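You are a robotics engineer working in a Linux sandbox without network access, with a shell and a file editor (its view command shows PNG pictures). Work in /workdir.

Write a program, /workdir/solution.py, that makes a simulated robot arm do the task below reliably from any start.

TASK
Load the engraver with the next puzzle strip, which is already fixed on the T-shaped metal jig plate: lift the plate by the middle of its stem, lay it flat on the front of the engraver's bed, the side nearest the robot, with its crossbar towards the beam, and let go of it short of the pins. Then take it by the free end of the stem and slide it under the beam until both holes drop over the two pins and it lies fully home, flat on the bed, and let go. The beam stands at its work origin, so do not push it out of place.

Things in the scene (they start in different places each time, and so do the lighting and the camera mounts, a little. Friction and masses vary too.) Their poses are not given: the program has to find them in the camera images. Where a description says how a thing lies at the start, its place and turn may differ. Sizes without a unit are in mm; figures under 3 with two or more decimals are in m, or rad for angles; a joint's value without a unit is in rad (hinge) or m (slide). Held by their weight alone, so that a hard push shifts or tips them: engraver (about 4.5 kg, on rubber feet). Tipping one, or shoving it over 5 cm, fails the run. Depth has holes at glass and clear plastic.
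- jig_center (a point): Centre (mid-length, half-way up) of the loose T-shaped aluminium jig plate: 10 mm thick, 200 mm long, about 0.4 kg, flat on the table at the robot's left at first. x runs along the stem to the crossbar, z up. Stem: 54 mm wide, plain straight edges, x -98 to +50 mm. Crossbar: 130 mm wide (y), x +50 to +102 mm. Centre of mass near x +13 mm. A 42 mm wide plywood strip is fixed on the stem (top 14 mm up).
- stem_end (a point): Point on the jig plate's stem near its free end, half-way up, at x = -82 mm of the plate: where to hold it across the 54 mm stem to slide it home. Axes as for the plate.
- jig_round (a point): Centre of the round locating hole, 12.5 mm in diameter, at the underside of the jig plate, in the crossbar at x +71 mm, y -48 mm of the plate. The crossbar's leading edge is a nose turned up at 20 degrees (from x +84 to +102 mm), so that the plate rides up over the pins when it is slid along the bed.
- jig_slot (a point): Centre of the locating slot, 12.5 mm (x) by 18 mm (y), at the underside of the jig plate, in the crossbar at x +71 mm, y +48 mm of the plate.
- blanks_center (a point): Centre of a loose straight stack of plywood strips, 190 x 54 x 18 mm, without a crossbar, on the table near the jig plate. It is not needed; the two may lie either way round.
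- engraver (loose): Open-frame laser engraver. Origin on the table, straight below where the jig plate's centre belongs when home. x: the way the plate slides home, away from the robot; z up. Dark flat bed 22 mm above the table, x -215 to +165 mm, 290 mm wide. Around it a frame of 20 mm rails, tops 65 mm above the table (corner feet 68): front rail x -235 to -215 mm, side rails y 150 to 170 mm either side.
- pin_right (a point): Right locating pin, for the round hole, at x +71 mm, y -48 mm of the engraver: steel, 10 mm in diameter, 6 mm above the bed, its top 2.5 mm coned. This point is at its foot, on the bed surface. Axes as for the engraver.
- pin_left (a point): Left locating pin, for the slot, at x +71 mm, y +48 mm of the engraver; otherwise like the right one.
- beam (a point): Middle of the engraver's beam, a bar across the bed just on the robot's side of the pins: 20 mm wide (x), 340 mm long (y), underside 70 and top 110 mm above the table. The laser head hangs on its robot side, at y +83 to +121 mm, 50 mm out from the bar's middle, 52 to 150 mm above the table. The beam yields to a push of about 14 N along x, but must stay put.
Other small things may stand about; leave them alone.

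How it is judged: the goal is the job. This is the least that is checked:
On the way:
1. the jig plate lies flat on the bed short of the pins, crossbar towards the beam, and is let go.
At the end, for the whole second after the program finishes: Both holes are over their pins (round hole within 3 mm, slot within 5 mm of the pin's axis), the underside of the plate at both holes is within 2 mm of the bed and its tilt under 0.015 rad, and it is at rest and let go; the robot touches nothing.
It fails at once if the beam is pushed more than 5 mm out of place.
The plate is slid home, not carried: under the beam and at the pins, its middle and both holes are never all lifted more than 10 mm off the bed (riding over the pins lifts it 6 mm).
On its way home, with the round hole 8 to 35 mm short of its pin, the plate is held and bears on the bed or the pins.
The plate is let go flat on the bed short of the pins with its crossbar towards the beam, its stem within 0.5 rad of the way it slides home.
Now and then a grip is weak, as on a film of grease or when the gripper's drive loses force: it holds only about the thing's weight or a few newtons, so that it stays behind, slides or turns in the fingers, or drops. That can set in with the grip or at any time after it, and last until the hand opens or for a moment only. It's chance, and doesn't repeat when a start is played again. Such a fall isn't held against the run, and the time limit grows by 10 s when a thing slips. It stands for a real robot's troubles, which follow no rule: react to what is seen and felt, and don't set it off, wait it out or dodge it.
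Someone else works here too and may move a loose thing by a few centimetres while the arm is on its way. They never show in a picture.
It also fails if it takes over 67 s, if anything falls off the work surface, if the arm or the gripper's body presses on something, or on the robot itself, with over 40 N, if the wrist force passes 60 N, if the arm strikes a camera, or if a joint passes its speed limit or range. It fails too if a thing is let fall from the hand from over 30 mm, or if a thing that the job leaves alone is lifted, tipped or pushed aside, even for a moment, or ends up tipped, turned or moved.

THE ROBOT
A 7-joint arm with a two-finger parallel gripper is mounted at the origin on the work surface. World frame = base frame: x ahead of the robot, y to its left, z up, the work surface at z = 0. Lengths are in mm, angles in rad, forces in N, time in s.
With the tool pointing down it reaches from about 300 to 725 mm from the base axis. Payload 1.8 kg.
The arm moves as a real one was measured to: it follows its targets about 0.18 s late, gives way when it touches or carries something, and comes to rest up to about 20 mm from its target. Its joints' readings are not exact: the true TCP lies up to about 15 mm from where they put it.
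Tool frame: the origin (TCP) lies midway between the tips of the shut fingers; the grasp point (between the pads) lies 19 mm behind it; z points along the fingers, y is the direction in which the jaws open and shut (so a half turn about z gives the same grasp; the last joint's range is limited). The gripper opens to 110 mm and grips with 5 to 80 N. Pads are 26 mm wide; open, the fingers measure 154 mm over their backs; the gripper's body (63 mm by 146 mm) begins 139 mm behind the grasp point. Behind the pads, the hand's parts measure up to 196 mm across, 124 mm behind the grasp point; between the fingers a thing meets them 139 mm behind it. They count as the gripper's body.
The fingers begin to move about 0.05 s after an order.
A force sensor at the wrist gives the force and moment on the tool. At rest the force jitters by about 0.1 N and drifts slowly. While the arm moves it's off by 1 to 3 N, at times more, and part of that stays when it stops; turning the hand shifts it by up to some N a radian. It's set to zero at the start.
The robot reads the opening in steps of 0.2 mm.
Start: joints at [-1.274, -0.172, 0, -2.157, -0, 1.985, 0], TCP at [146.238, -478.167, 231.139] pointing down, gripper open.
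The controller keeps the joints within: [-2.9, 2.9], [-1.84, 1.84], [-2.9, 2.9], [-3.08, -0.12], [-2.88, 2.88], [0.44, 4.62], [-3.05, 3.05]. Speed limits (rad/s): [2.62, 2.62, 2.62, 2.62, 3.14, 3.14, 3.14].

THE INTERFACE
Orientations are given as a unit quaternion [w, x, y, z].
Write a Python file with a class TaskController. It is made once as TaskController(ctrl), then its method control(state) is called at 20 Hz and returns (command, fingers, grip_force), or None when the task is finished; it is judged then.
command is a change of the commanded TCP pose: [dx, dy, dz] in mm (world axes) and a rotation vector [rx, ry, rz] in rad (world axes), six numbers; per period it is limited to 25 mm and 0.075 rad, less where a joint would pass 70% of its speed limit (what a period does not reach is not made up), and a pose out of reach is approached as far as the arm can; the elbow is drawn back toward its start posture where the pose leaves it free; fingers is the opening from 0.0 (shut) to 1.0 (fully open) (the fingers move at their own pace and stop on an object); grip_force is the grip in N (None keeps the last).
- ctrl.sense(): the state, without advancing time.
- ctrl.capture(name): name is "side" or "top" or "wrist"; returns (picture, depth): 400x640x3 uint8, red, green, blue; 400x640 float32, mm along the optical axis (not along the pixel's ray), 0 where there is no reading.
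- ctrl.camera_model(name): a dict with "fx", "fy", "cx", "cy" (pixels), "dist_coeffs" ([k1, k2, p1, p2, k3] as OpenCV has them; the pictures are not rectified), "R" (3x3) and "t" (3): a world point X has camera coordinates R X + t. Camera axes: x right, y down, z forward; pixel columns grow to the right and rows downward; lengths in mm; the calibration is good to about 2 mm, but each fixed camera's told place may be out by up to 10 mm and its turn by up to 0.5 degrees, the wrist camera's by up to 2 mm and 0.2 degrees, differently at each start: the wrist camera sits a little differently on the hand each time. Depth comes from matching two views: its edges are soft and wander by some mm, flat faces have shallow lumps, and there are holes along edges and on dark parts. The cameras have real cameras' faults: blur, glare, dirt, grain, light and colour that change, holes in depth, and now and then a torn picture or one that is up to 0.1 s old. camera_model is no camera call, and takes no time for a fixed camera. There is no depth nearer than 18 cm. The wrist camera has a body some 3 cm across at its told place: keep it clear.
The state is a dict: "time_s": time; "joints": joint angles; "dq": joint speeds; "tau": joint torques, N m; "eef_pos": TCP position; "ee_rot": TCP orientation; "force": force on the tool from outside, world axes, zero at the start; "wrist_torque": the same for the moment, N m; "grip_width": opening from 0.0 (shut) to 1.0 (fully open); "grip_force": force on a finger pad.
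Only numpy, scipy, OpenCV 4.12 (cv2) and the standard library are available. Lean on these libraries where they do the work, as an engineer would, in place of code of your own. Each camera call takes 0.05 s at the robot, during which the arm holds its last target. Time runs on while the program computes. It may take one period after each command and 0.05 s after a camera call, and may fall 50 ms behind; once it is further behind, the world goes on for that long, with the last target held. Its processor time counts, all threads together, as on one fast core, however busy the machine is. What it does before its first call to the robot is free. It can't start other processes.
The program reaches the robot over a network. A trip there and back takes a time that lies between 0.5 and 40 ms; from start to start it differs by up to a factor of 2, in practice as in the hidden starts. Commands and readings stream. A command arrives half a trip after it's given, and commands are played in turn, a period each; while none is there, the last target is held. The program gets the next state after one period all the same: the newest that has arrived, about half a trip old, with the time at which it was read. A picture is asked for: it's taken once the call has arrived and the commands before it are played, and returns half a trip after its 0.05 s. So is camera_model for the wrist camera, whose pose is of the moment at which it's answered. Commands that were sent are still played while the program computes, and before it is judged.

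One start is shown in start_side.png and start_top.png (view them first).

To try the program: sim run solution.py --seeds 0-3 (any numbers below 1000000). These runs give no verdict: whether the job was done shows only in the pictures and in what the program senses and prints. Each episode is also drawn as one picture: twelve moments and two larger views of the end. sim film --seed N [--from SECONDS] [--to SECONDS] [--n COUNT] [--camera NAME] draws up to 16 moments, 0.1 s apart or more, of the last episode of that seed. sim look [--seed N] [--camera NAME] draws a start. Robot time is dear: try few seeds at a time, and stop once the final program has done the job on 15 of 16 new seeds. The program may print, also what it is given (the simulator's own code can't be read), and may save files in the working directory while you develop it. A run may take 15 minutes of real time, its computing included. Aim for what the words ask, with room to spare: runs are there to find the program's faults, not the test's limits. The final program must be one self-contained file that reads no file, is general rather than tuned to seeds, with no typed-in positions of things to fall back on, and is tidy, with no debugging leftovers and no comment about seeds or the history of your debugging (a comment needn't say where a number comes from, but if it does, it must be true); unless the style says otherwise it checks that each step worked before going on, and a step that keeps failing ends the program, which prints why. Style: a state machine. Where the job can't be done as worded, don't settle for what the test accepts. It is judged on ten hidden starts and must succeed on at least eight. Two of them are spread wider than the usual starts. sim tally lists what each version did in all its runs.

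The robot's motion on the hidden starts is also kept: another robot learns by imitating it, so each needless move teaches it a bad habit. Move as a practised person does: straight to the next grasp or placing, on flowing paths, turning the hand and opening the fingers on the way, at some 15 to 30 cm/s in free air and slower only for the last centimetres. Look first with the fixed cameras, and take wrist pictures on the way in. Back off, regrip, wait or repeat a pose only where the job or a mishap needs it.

View /workdir/start_side.png

View /workdir/start_top.png

```bash
cd /workdir; ls -la; sim --help; sim run --help; sim look --help; sim film --help; nproc; python3 -c "import cv2,scipy,numpy;print(cv2.__version__,scipy.__version__,numpy.__version__)"; python3 -c "import matplotlib"
```

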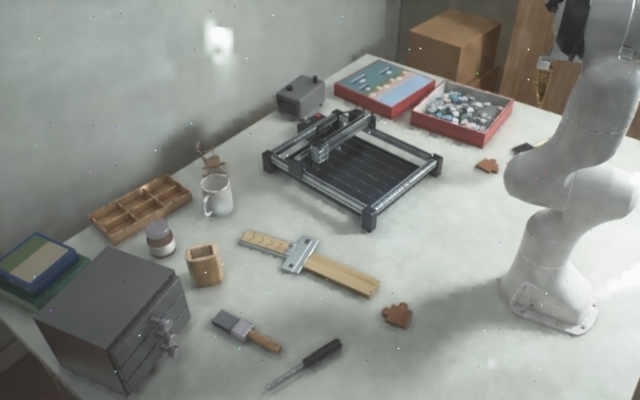

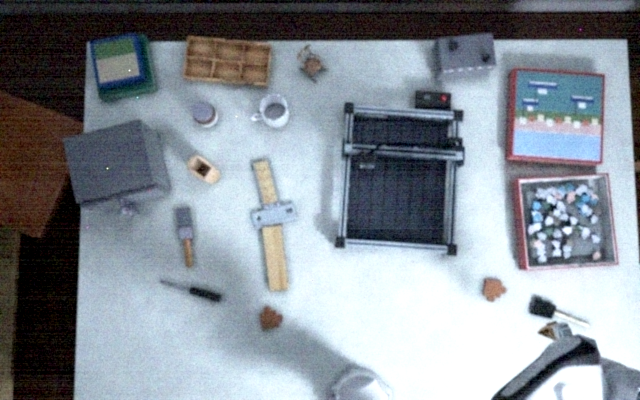

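```text
total 696
drwxr-xr-x  3 agent agent   4096 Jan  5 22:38 .
drwxr-xr-x 23 root  root    4096 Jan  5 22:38 ..
drwxr-xr-x  2 agent agent   4096 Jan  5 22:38 pics
-rw-r--r--  1 agent agent 278854 Jan  1  1970 start_side.png
-rw-r--r--  1 agent agent 416926 Jan  1  1970 start_top.png
usage: sim [-h] {run,look,film,tally} ...

positional arguments:
  {run,look,film,tally}

options:
  -h, --help            show this help message and exit
usage: sim run [-h] [--seeds SEEDS] [--film] program

positional arguments:
  program

options:
  -h, --help     show this help message and exit
  --seeds SEEDS
  --film
usage: sim look [-h] [--seed SEED] [--camera CAMERA]

options:
  -h, --help       show this help message and exit
  --seed SEED
  --camera CAMERA
usage: sim film [-h] [--seed SEED] [--from START] [--to STOP] [--n N]
                [--camera CAMERA]

options:
  -h, --help       show this help message and exit
  --seed SEED
  --from START
  --to STOP
  --n N
  --camera CAMERA
4
4.12.0 1.16.1 2.3.5
Traceback (most recent call last):
  File "<string>", line 1, in <module>
    import matplotlib
ModuleNotFoundError: No module named 'matplotlib'
```

```bash
cd /workdir; for s in 1 2 3 4 5 6; do sim look --seed $s --camera top; done; sim look --seed 1; sim look --seed 1 --camera wrist; ls pics; sim tally
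```

```text
picture: /workdir/pics/look_1.png
picture: /workdir/pics/look_2.png
picture: /workdir/pics/look_3.png
picture: /workdir/pics/look_4.png
picture: /workdir/pics/look_5.png
picture: /workdir/pics/look_6.png
picture: /workdir/pics/look_7.png
picture: /workdir/pics/look_8.png
look_1.png
look_2.png
look_3.png
look_4.png
look_5.png
look_6.png
look_7.png
look_8.png
no runs yet
```

```bash
cd /workdir; python3 -c "
import cv2,numpy as np
I=[cv2.imread(f'pics/look_{i}.png') for i in range(1,9)]
print([i.shape for i in I])
I=[cv2.resize(i,(640,400)) for i in I]
cv2.imwrite('m.png',np.vstack([np.hstack(I[i:i+2]) for i in range(0,8,2)]))"
```

View /workdir/m.png

```text
[(400, 640, 3), (400, 640, 3), (400, 640, 3), (400, 640, 3), (400, 640, 3), (400, 640, 3), (400, 640, 3), (400, 640, 3)]
```

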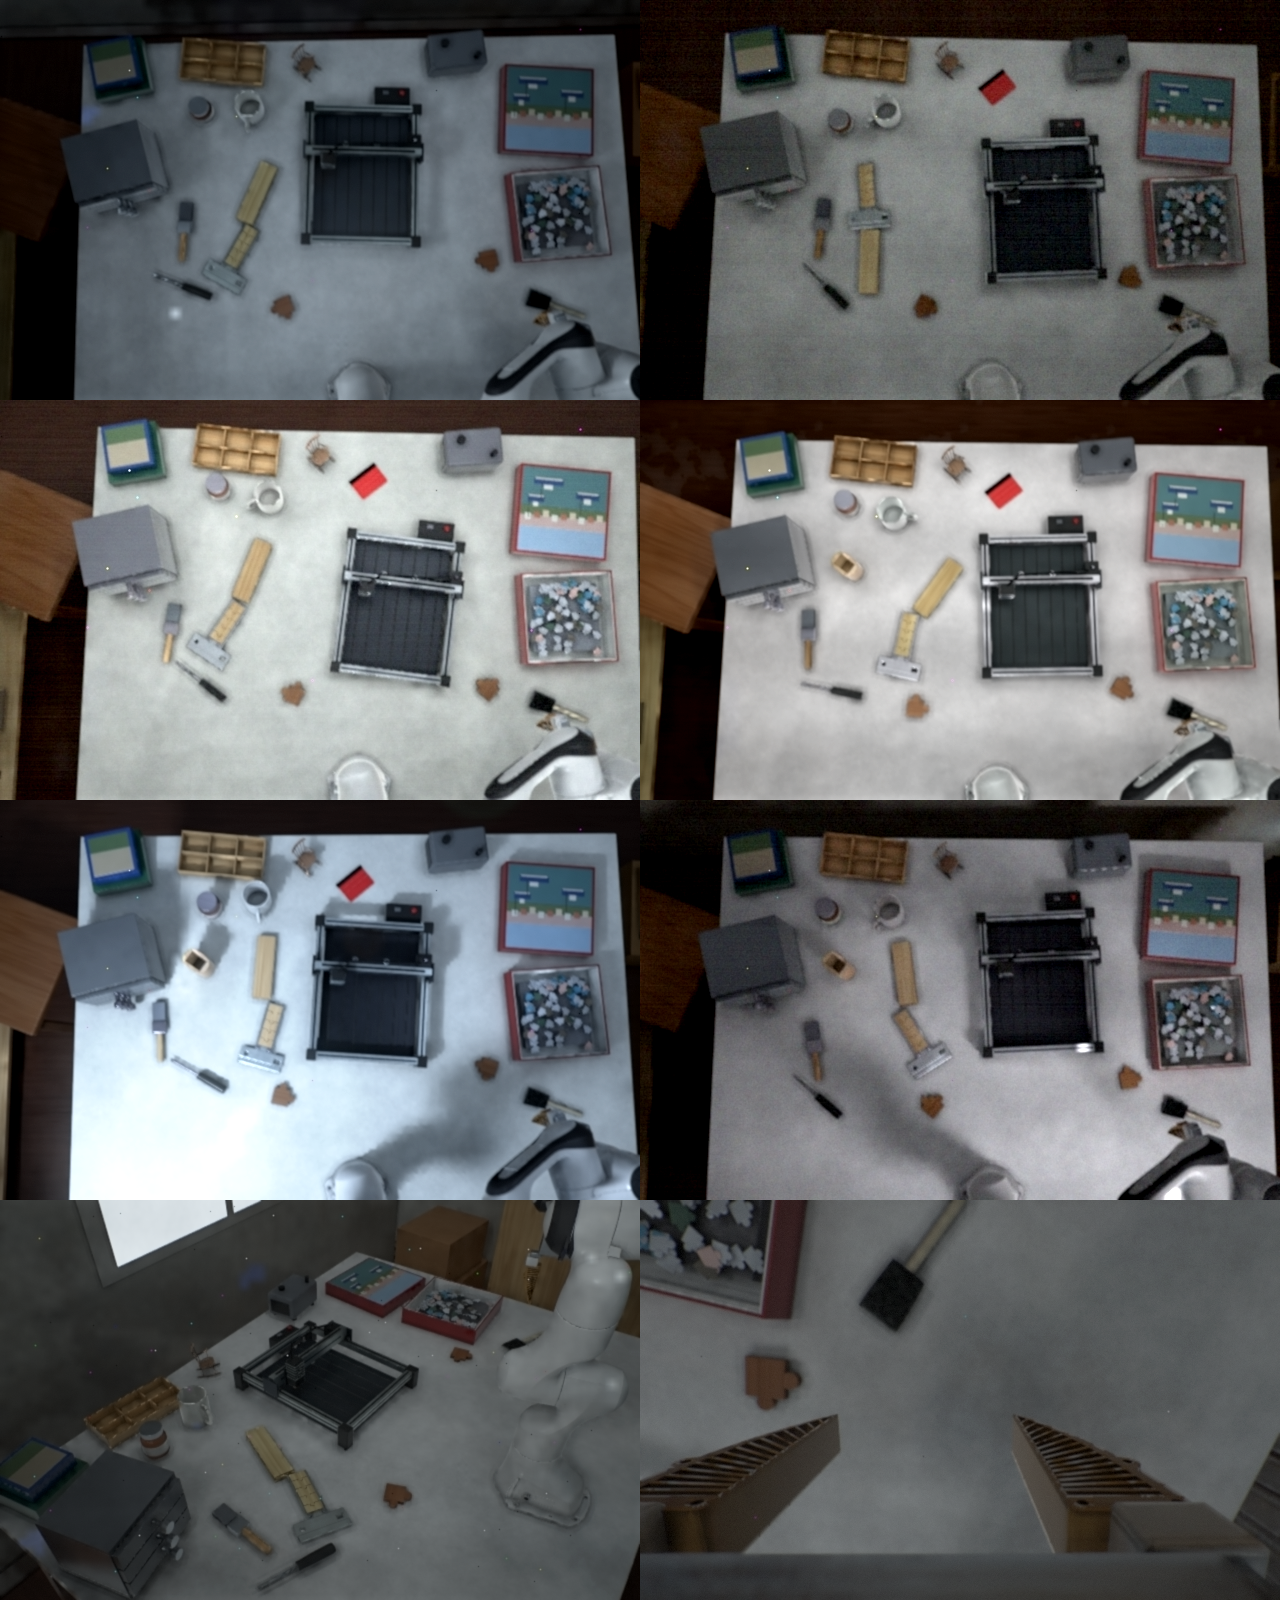

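```bash
cd /workdir; mkdir -p data; cat > probe0.py <<'E'
import numpy as np, pickle, time, os
class TaskController:
    def __init__(s, ctrl):
        s.c=ctrl
    def control(s, st):
        d={'st':st}
        for n in ['top','side','wrist']:
            d[n]=[s.c.capture(n) for _ in range(2)]; d[n+'_m']=s.c.camera_model(n)
            print(n,d[n+'_m'], s.c.sense()['time_s'])
        print(st, os.getcwd())
        fn='data/p0_%d.pkl'%(time.time()*1000%1e8); print(fn)
        pickle.dump(d,open(fn,'wb'))
        return None
E
sim run probe0.py --seeds 0-5; ls data pics
```

```text
seed 0: ran (1.69 s)
  peaks (forces smoothed over 0.04 s; joint_speed as a share of its limit): {'wrist_N': 0.06, 'joint_speed': 0.0}
  printed:
    top {'fx': 537.22, 'fy': 537.22, 'cx': 319.5, 'cy': 199.5, 'dist_coeffs': array([0., 0., 0., 0., 0.]), 'R': array([[-1.01896440e-02, -9.99947848e-01,  6.87533724e-04],
           [-9.95319611e-01,  1.00763984e-02, -9.61110738e-02],
           [ 9.60991336e-02, -1.66365342e-03, -9.95370378e-01]]), 't': array([ 106.41923017,  558.44767227, 1584.76691212])} 0.1167
    side {'fx': 536.07, 'fy': 536.07, 'cx': 319.5, 'cy': 199.5, 'dist_coeffs': array([0., 0., 0., 0., 0.]), 'R': array([[-0.78272266, -0.6221943 ,  0.01481522],
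           [-0.41517541,  0.50426232, -0.75719805],
           [ 0.46365356, -0.59882699, -0.65301732]]), 't': array([ 494.54002844,  229.74138096, 1321.93489215])} 0.2417
    wrist {'fx': 360.3333333333333, 'fy': 360.1666666666667, 'cx': 320.3333333333333, 'cy': 199.83333333333334, 'dist_coeffs': array([-0.028 ,  0.0185,  0.    ,  0.    ,  0.    ]), 'R': array([[-9.56692583e-01, -2.91099555e-01, -5.92092164e-04],
           [-2.85289320e-01,  9.37189119e-01,  2.00715118e-01],
           [-5.78731793e-02,  1.92191583e-01, -9.79649473e-01]]), 't': array([-20.9422951 , 461.83860802, 554.54753572])} 0.3833
    {'time_s': 0.0, 'joints': array([-1.27400794e+00, -1.72924340e-01,  1.52401998e-05, -2.16018100e+00,
           -1.25103454e-07,  1.98522638e+00,  1.49348420e-05]), 'dq': array([-9.30289449e-04, -5.87811954e-04, -5.90098967e-04, -6.39975490e-06,
            4.48499697e-04,  1.30035157e-03,  1.39047008e-04]), 'tau': array([-2.91839171e-02, -2.71475538e+01, -1.82576192e-01,  2.54506262e+01,
            7.61717464e-01,  2.71759009e+00,  1.97567742e-02]), 'eef_pos': array([ 145.86412724, -476.93491019,  230.11493642]), 'ee_rot': array([-6.02683304e-04,  8.03880994e-01, -5.94789304e-01, -8.16876093e-04]), 'force': array([0., 0., 0.]), 'wrist_torque': array([-0.00312758, -0.00202303, -0.00470438]), 'grip_force': 0.0, 'grip_width': 1.0} /workdir
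    data/p0_15536861.pkl
seed 1: ran (1.67 s)
  peaks (forces smoothed over 0.04 s; joint_speed as a share of its limit): {'wrist_N': 0.06, 'joint_speed': 0.0}
  printed:
    top {'fx': 537.22, 'fy': 537.22, 'cx': 319.5, 'cy': 199.5, 'dist_coeffs': array([0., 0., 0., 0., 0.]), 'R': array([[-0.01995885, -0.99977882, -0.0066305 ],
           [-0.99446096,  0.02053632, -0.10308087],
           [ 0.10319424,  0.00453639, -0.99465088]]), 't': array([ 134.04077699,  547.65293988, 1600.13129545])} 0.125
    side {'fx': 536.07, 'fy': 536.07, 'cx': 319.5, 'cy': 199.5, 'dist_coeffs': array([0., 0., 0., 0., 0.]), 'R': array([[-0.80185033, -0.59733326, -0.01513343],
           [-0.38225034,  0.53226379, -0.75536742],
           [ 0.45926106, -0.59990686, -0.65512673]]), 't': array([ 506.71675555,  208.3386068 , 1342.85143277])} 0.2417
    wrist {'fx': 360.3333333333333, 'fy': 360.1666666666667, 'cx': 320.3333333333333, 'cy': 199.83333333333334, 'dist_coeffs': array([-0.028 ,  0.0185,  0.    ,  0.    ,  0.    ]), 'R': array([[-9.56692592e-01, -2.91099525e-01, -5.92231166e-04],
           [-2.85289314e-01,  9.37189104e-01,  2.00715199e-01],
           [-5.78730666e-02,  1.92191702e-01, -9.79649457e-01]]), 't': array([-20.94078956, 461.83925501, 554.54539604])} 0.375
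    {'time_s': 0.0, 'joints': array([-1.27399832e+00, -1.72915521e-01,  1.81970930e-06, -2.16019058e+00,
            2.59334909e-06,  1.98525183e+00, -4.08623319e-06]), 'dq': array([-0.00080871, -0.00027904,  0.00099614,  0.00071286,  0.00055286,
            0.00066926,  0.00037724]), 'tau': array([-2.51022417e-02, -2.71171823e+01, -1.67975485e-01,  2.54867801e+01,
            7.88772047e-01,  2.72925489e+00,  1.92812375e-02]), 'eef_pos': array([ 145.86450426, -476.93883079,  230.10824011]), 'ee_rot': array([-6.02522030e-04,  8.03885258e-01, -5.94783547e-01, -8.12606801e-04]), 'force': array([0., 0., 0.]), 'wrist_torque': array([ 0.00464233, -0.01062143,  0.00314246]), 'grip_force': 0.0, 'grip_width': 1.0} /workdir
    data/p0_15534897.pkl
seed 2: ran (1.67 s)
  peaks (forces smoothed over 0.04 s; joint_speed as a share of its limit): {'wrist_N': 0.06, 'joint_speed': 0.0}
  printed:
    top {'fx': 537.22, 'fy': 537.22, 'cx': 319.5, 'cy': 199.5, 'dist_coeffs': array([0., 0., 0., 0., 0.]), 'R': array([[ 0.01393168, -0.99973103,  0.01854102],
           [-0.99461576, -0.01575999, -0.10242616],
           [ 0.10269082, -0.01701422, -0.9945678 ]]), 't': array([  94.22660138,  566.91914221, 1611.12334514])} 0.1167
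    side {'fx': 536.07, 'fy': 536.07, 'cx': 319.5, 'cy': 199.5, 'dist_coeffs': array([0., 0., 0., 0., 0.]), 'R': array([[-7.86808728e-01, -6.17196626e-01, -5.91887285e-04],
           [-4.02611522e-01,  5.13979777e-01, -7.57448844e-01],
           [ 4.67799089e-01, -5.95729061e-01, -6.52894248e-01]]), 't': array([ 515.20140058,  238.76004409, 1357.17093357])} 0.2417
    wrist {'fx': 360.3333333333333, 'fy': 360.1666666666667, 'cx': 320.3333333333333, 'cy': 199.83333333333334, 'dist_coeffs': array([-0.028 ,  0.0185,  0.    ,  0.    ,  0.    ]), 'R': array([[-9.56692609e-01, -2.91099469e-01, -5.92204881e-04],
           [-2.85289253e-01,  9.37189123e-01,  2.00715197e-01],
           [-5.78730793e-02,  1.92191695e-01, -9.79649457e-01]]), 't': array([-20.94102266, 461.84159722, 554.54411658])} 0.3667
    {'time_s': 0.0, 'joints': array([-1.27398536e+00, -1.72915192e-01,  8.00900043e-06, -2.16018190e+00,
           -7.87652634e-06,  1.98525955e+00,  2.32709339e-06]), 'dq': array([ 4.19403809e-04,  5.26791690e-05,  5.96714367e-04, -6.12526425e-04,
            4.50228600e-04,  2.45035988e-04,  1.20239356e-04]), 'tau': array([-2.97318313e-02, -2.71450599e+01, -2.13368155e-01,  2.54502949e+01,
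            7.70038072e-01,  2.71965137e+00, -1.30948494e-02]), 'eef_pos': array([ 145.87251263, -476.94304843,  230.11284617]), 'ee_rot': array([-5.93453558e-04,  8.03890279e-01, -5.94776775e-01, -8.09319607e-04]), 'force': array([0., 0., 0.]), 'wrist_torque': array([ 0.00116915,  0.00609955, -0.00332204]), 'grip_force': 0.0, 'grip_width': 1.0} /workdir
    data/p0_15535115.pkl
seed 3: ran (1.71 s)
  peaks (forces smoothed over 0.04 s; joint_speed as a share of its limit): {'wrist_N': 0.06, 'joint_speed': 0.0}
  printed:
    top {'fx': 537.22, 'fy': 537.22, 'cx': 319.5, 'cy': 199.5, 'dist_coeffs': array([0., 0., 0., 0., 0.]), 'R': array([[ 0.02352089, -0.99972011, -0.00254247],
           [-0.99669559, -0.0232518 , -0.07782832],
           [ 0.07774742,  0.00436466, -0.99696353]]), 't': array([ 108.54829663,  540.06599673, 1621.37303137])} 0.125
    side {'fx': 536.07, 'fy': 536.07, 'cx': 319.5, 'cy': 199.5, 'dist_coeffs': array([0., 0., 0., 0., 0.]), 'R': array([[-0.79314665, -0.60893177,  0.01097673],
           [-0.39028241,  0.49434983, -0.77672253],
           [ 0.46754468, -0.62033889, -0.62974727]]), 't': array([ 484.62898504,  243.14528962, 1348.04061544])} 0.25
    wrist {'fx': 360.3333333333333, 'fy': 360.1666666666667, 'cx': 320.3333333333333, 'cy': 199.83333333333334, 'dist_coeffs': array([-0.028 ,  0.0185,  0.    ,  0.    ,  0.    ]), 'R': array([[-9.56692542e-01, -2.91099690e-01, -5.91971765e-04],
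           [-2.85289435e-01,  9.37189103e-01,  2.00715033e-01],
           [-5.78732943e-02,  1.92191458e-01, -9.79649491e-01]]), 't': array([-20.94219456, 461.84012528, 554.54630492])} 0.4
    {'time_s': 0.0, 'joints': array([-1.27399470e+00, -1.72916923e-01, -1.60265386e-06, -2.16018299e+00,
            1.55452354e-05,  1.98524676e+00,  5.36158091e-06]), 'dq': array([-1.45826378e-05,  2.16768544e-04, -6.56108087e-05, -4.18947156e-04,
            4.74251210e-05, -4.67705285e-04,  1.18166230e-05]), 'tau': array([ 1.10319944e-03, -2.71320902e+01, -1.97511508e-01,  2.54225580e+01,
            7.69248467e-01,  2.73727977e+00,  2.56199080e-02]), 'eef_pos': array([ 145.86866638, -476.93926003,  230.11207713]), 'ee_rot': array([-6.06352226e-04,  8.03880970e-01, -5.94789347e-01, -8.07335104e-04]), 'force': array([0., 0., 0.]), 'wrist_torque': array([-0.00308967, -0.0042952 , -0.00656811]), 'grip_force': 0.0, 'grip_width': 1.0} /workdir
    data/p0_15535249.pkl
seed 4: ran (1.68 s)
  peaks (forces smoothed over 0.04 s; joint_speed as a share of its limit): {'wrist_N': 0.06, 'joint_speed': 0.0}
  printed:
    top {'fx': 537.22, 'fy': 537.22, 'cx': 319.5, 'cy': 199.5, 'dist_coeffs': array([0., 0., 0., 0., 0.]), 'R': array([[ 0.00937688, -0.99989587, -0.01096935],
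           [-0.99441334, -0.00817093, -0.10523943],
           [ 0.10513884,  0.01189489, -0.99438641]]), 't': array([ 116.31562182,  556.4365868 , 1599.69897538])} 0.125
    side {'fx': 536.07, 'fy': 536.07, 'cx': 319.5, 'cy': 199.5, 'dist_coeffs': array([0., 0., 0., 0., 0.]), 'R': array([[-0.80196647, -0.59735583,  0.00397293],
           [-0.40223127,  0.53506544, -0.74290981],
           [ 0.44165573, -0.5973868 , -0.66937974]]), 't': array([ 482.05623555,  222.27693124, 1338.87580384])} 0.25
    wrist {'fx': 360.3333333333333, 'fy': 360.1666666666667, 'cx': 320.3333333333333, 'cy': 199.83333333333334, 'dist_coeffs': array([-0.028 ,  0.0185,  0.    ,  0.    ,  0.    ]), 'R': array([[-9.56692583e-01, -2.91099555e-01, -5.92092164e-04],
           [-2.85289320e-01,  9.37189119e-01,  2.00715118e-01],
           [-5.78731793e-02,  1.92191583e-01, -9.79649473e-01]]), 't': array([-20.94017472, 461.83854676, 554.5449351 ])} 0.3833
    {'time_s': 0.0, 'joints': array([-1.27399605e+00, -1.72915116e-01,  5.29155610e-06, -2.16017528e+00,
            4.60075679e-06,  1.98524611e+00, -1.55214364e-05]), 'dq': array([-3.39260626e-04, -6.12687636e-04, -2.83230670e-04,  1.89683334e-04,
            3.66297593e-04, -1.28374390e-04,  9.66094583e-06]), 'tau': array([-1.88324764e-02, -2.71696398e+01, -2.08610255e-01,  2.54558647e+01,
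            7.55432076e-01,  2.75963488e+00, -2.04523514e-02]), 'eef_pos': array([ 145.86902381, -476.94217374,  230.11475937]), 'ee_rot': array([-6.00294660e-04,  8.03890113e-01, -5.94776993e-01, -8.08549729e-04]), 'force': array([0., 0., 0.]), 'wrist_torque': array([ 0.01219971, -0.00876234,  0.0131011 ]), 'grip_force': 0.0, 'grip_width': 1.0} /workdir
    data/p0_15541221.pkl
seed 5: ran (1.71 s)
  peaks (forces smoothed over 0.04 s; joint_speed as a share of its limit): {'wrist_N': 0.06, 'joint_speed': 0.0}
  printed:
    top {'fx': 537.22, 'fy': 537.22, 'cx': 319.5, 'cy': 199.5, 'dist_coeffs': array([0., 0., 0., 0., 0.]), 'R': array([[-0.01886814, -0.99974719,  0.01222934],
           [-0.99543315,  0.01763911, -0.09381737],
           [ 0.09357794, -0.01394365, -0.99551431]]), 't': array([ 113.4003085 ,  543.98151421, 1596.91718591])} 0.125
    side {'fx': 536.07, 'fy': 536.07, 'cx': 319.5, 'cy': 199.5, 'dist_coeffs': array([0., 0., 0., 0., 0.]), 'R': array([[-0.79840979, -0.60163794, -0.0239497 ],
           [-0.37351203,  0.52608656, -0.76401682],
           [ 0.47226112, -0.60105301, -0.64475167]]), 't': array([ 503.31682195,  225.32078966, 1346.62681315])} 0.2583
    wrist {'fx': 360.3333333333333, 'fy': 360.1666666666667, 'cx': 320.3333333333333, 'cy': 199.83333333333334, 'dist_coeffs': array([-0.028 ,  0.0185,  0.    ,  0.    ,  0.    ]), 'R': array([[-9.56692542e-01, -2.91099690e-01, -5.91971765e-04],
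           [-2.85289435e-01,  9.37189103e-01,  2.00715033e-01],
           [-5.78732943e-02,  1.92191458e-01, -9.79649491e-01]]), 't': array([-20.94218375, 461.84143078, 554.54547631])} 0.4
    {'time_s': 0.0, 'joints': array([-1.27399397e+00, -1.72925320e-01,  2.78930072e-06, -2.16019767e+00,
            6.42884809e-06,  1.98523401e+00, -1.84361071e-05]), 'dq': array([-5.06672315e-04, -9.80471394e-04,  3.51289501e-04, -1.93605077e-05,
            4.13901718e-04, -1.01043412e-03, -4.72381753e-04]), 'tau': array([-6.16458269e-03, -2.71770165e+01, -1.80774256e-01,  2.54085782e+01,
            7.49951460e-01,  2.71210864e+00,  3.21509409e-02]), 'eef_pos': array([ 145.86564571, -476.92986791,  230.10822763]), 'ee_rot': array([-6.08361887e-04,  8.03890635e-01, -5.94776267e-01, -8.17682171e-04]), 'force': array([0., 0., 0.]), 'wrist_torque': array([-0.00103102,  0.0027597 ,  0.00442383]), 'grip_force': 0.0, 'grip_width': 1.0} /workdir
    data/p0_15541980.pkl
6 run
data:
p0_15534897.pkl
p0_15535115.pkl
p0_15535249.pkl
p0_15536861.pkl
p0_15541221.pkl
p0_15541980.pkl

pics:
look_1.png
look_2.png
look_3.png
look_4.png
look_5.png
look_6.png
look_7.png
look_8.png
```

```bash
cd /workdir; i=0; for f in 15536861 15534897 15535115 15535249 15541221 15541980; do mv data/p0_$f.pkl data/s$i.pkl; i=$((i+1)); done
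cat > v.py <<'E'
import numpy as np,cv2,pickle
from scipy.spatial.transform import Rotation as Ro
def cloud(dep,m):
    v,u=np.mgrid[:400,:640]
    p=np.stack([(u-m['cx'])/m['fx']*dep,(v-m['cy'])/m['fy']*dep,dep],-1)
    return (p-m['t'])@m['R']
if __name__=='__main__':
  rows=[]
  for s in (0,2):
    d=pickle.load(open(f'data/s{s}.pkl','rb'))
    for n,sl in(('top',np.s_[80:310,190:490]),('side',np.s_[90:320,180:480])):
        im,dep=d[n][0];P=cloud(dep,d[n+'_m'])
        h=cv2.applyColorMap(np.clip((P[...,2]+20)*2,0,255).astype('u1'),cv2.COLORMAP_TURBO);h[dep==0]=0
        rows.append(cv2.resize(np.hstack([im[...,::-1][sl],h[sl]]),None,fx=2.2,fy=2.2,interpolation=cv2.INTER_NEAREST))
  cv2.imwrite('m.png',np.vstack(rows))
  st=d['st'];R=Ro.from_quat(st['ee_rot'],scalar_first=True).as_matrix();m=d['wrist_m']
  print(R); print(R.T@m['R'].T, R.T@(-m['R'].T@m['t']-st['eef_pos']))
  for n in('top','side'):m=d[n+'_m'];print(-m['R'].T@m['t'])
E
python3 v.py
```

View /workdir/m.png

```text
[[ 2.92479867e-01 -9.56271496e-01 -5.95263544e-04]
 [-9.56269574e-01 -2.92480472e-01  1.91687210e-03]
 [-2.00715312e-03  8.58591823e-06 -9.99997986e-01]]
[[-1.44257338e-03 -9.80049672e-01 -1.98747475e-01]
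 [ 9.99998777e-01 -1.29381317e-03 -8.78353001e-04]
 [ 6.03687470e-04 -1.98748499e-01  9.80050340e-01]] [  64.52271265   22.02084124 -220.56473015]
[ 397.1064028   130.5479114  1658.69169743]
[-133.39082245 1003.76889765 1067.24255599]
```

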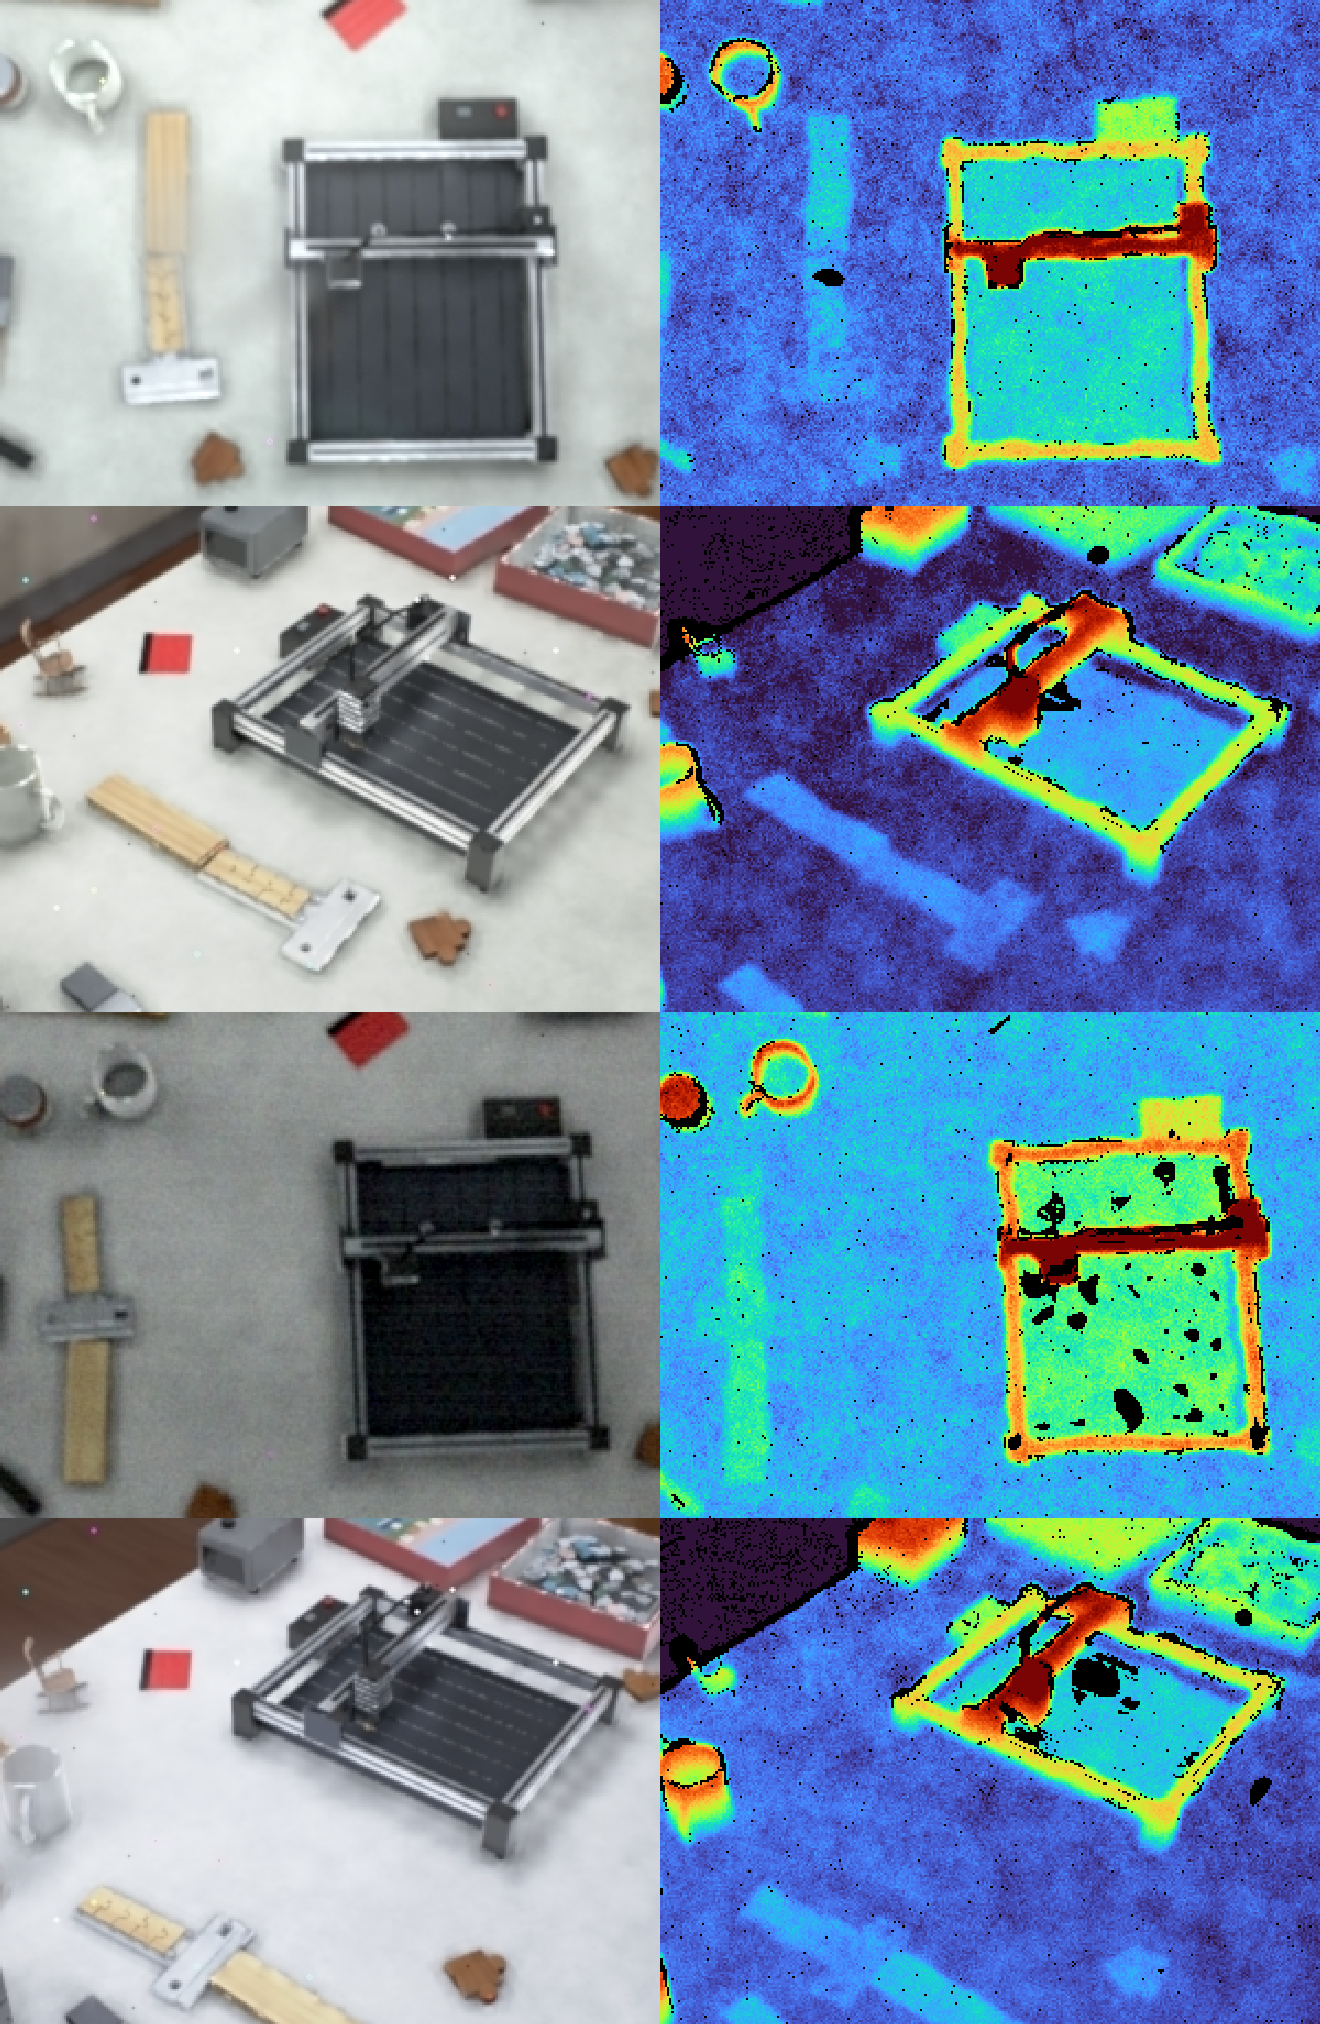

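```bash
cd /workdir; cat > coarse.py <<'E'
import numpy as np,cv2,pickle,time
def rot2(a):
    c,s=np.cos(a),np.sin(a); return np.array([[c,-s],[s,c]])
_rays={}
class View:
    def __init__(s,name,im,dep,m):
        s.im=im; s.dep=dep; s.R=np.array(m['R']); s.t=np.array(m['t'])
        s.K=np.array([[m['fx'],0,m['cx']],[0,m['fy'],m['cy']],[0,0,1]]); s.d=np.array(m['dist_coeffs'],float)
        if name not in _rays:
            v,u=np.mgrid[:400,:640].astype('f4')
            r=cv2.undistortPoints(np.stack([u,v],-1).reshape(-1,1,2),s.K,s.d).reshape(400,640,2)
            _rays[name]=np.dstack([r,np.ones((400,640),'f4')])
        s.rays=_rays[name]
    def cloud(s,step=1):
        d=s.dep[::step,::step]; ok=d>0
        return (s.rays[::step,::step][ok]*d[ok,None]-s.t)@s.R
    def project(s,P):
        p=P@s.R.T+s.t; n=p[...,:2]/p[...,2:]; r2=(n**2).sum(-1,keepdims=True)
        return n*(1+s.d[0]*r2+s.d[1]*r2**2)*s.K[[0,1],[0,1]]+s.K[:2,2]
    def level(s):
        P=s.cloud(4); P=P[(abs(P[:,2])<35)&(P[:,0]>100)&(P[:,0]<900)&(abs(P[:,1]-100)<600)]
        A=np.c_[P[:,:2],np.ones(len(P))]; c=np.array([0,0,np.percentile(P[:,2],35)])
        for tol in(12,8,5,4):
            k=abs(P[:,2]-A@c)<tol; c=np.linalg.lstsq(A[k],P[k,2],rcond=None)[0]
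        return c
X0,Y0,NX,NY,G=100,-500,220,310,4.
def maps(v):
    c=v.level(); P=v.cloud(); h=P[:,2]-P[:,:2]@c[:2]-c[2]
    i=np.round((P[:,0]-X0)/G).astype(int); j=np.round((P[:,1]-Y0)/G).astype(int)
    k=(i>=0)&(i<NX)&(j>=0)&(j<NY); ix=i[k]*NY+j[k]
    S=np.bincount(ix,h[k],NX*NY).reshape(NX,NY); N=np.bincount(ix,None,NX*NY).reshape(NX,NY).astype(float)
    f=lambda a:cv2.GaussianBlur(a,(0,0),.6)+1e-2*cv2.GaussianBlur(a,(0,0),3)
    H=(f(S)/(f(N)+1e-9)).astype('f4')
    x,y=np.meshgrid(X0+G*np.arange(NX),Y0+G*np.arange(NY),indexing='ij')
    uv=v.project(np.stack([x,y,14+c[0]*x+c[1]*y+c[2]],-1)).astype('f4')
    C=cv2.remap(cv2.GaussianBlur(v.im,(0,0),.7),uv,None,cv2.INTER_LINEAR)
    L=np.log(C.astype('f4')+8); w=L[...,0]*.6+L[...,1]*.4-L[...,2]
    w-=np.median(w[(abs(H)<4)&(N>0)])
    return H,C,w,c
if __name__=='__main__':
    rows=[]
    for s in range(6):
        d=pickle.load(open(f'data/s{s}.pkl','rb')); r=[]
        for n in('top','side'):
            H,C,w,c=maps(View(n,*d[n][0],d[n+'_m'])); print(s,n,c.round(4))
            r+=[C[...,::-1],cv2.applyColorMap(np.clip(H*8+40,0,255).astype('u1'),20),cv2.applyColorMap(np.clip(w*300+40,0,255).astype('u1'),20)]
        rows.append(np.hstack([a[::-1,::-1] for a in r]))
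        v=View('wrist',*d['wrist'][0],d['wrist_m']);P=v.cloud(4);P=P[abs(P[:,2])<20];A=np.c_[P[:,:2]-[146,-478],np.ones(len(P))];c=np.array([0,0,np.median(P[:,2])])
        for tol in(8,4,3):k=abs(P[:,2]-A@c)<tol;c=np.linalg.lstsq(A[k],P[k,2],rcond=None)[0]
        print('wrist',c.round(4),(P[k,2]-A[k]@c).std())
    cv2.imwrite('m.png',np.vstack(rows))
E
python3 coarse.py
```

View /workdir/m.png

```text
0 top [-2.5000e-03  2.0000e-03 -3.1932e+00]
0 side [-6.6000e-03  4.2000e-03 -9.7573e+00]
wrist [-0.0142 -0.0191  4.5146] 0.9210135098876882
1 top [-0.003   0.0077 -0.952 ]
1 side [-2.4000e-03 -1.4000e-03 -4.1316e+00]
wrist [-0.0161 -0.0195  3.4698] 0.9106689272577873
2 top [2.5000e-03 1.2000e-03 8.2013e+00]
2 side [ 8.20000e-03  2.70000e-03 -1.07033e+01]
wrist [-0.0181 -0.021   1.5761] 0.9275761810494249
3 top [-1.7000e-03 -4.7000e-03  1.0854e+01]
3 side [ 2.2000e-03 -8.2000e-03  5.6878e+00]
wrist [-0.0153 -0.0194  4.283 ] 0.9132650365952929
4 top [-2.0000e-03  1.3000e-03 -6.9843e+00]
4 side [-5.1000e-03  4.5000e-03 -5.9084e+00]
wrist [-0.0164 -0.0193  2.3014] 0.9134583314503871
5 top [ 6.0000e-04  1.2000e-03 -4.6352e+00]
5 side [ 2.1000e-03  3.9000e-03 -4.6533e+00]
wrist [-0.0167 -0.0207  4.0115] 0.8998362088400449
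```

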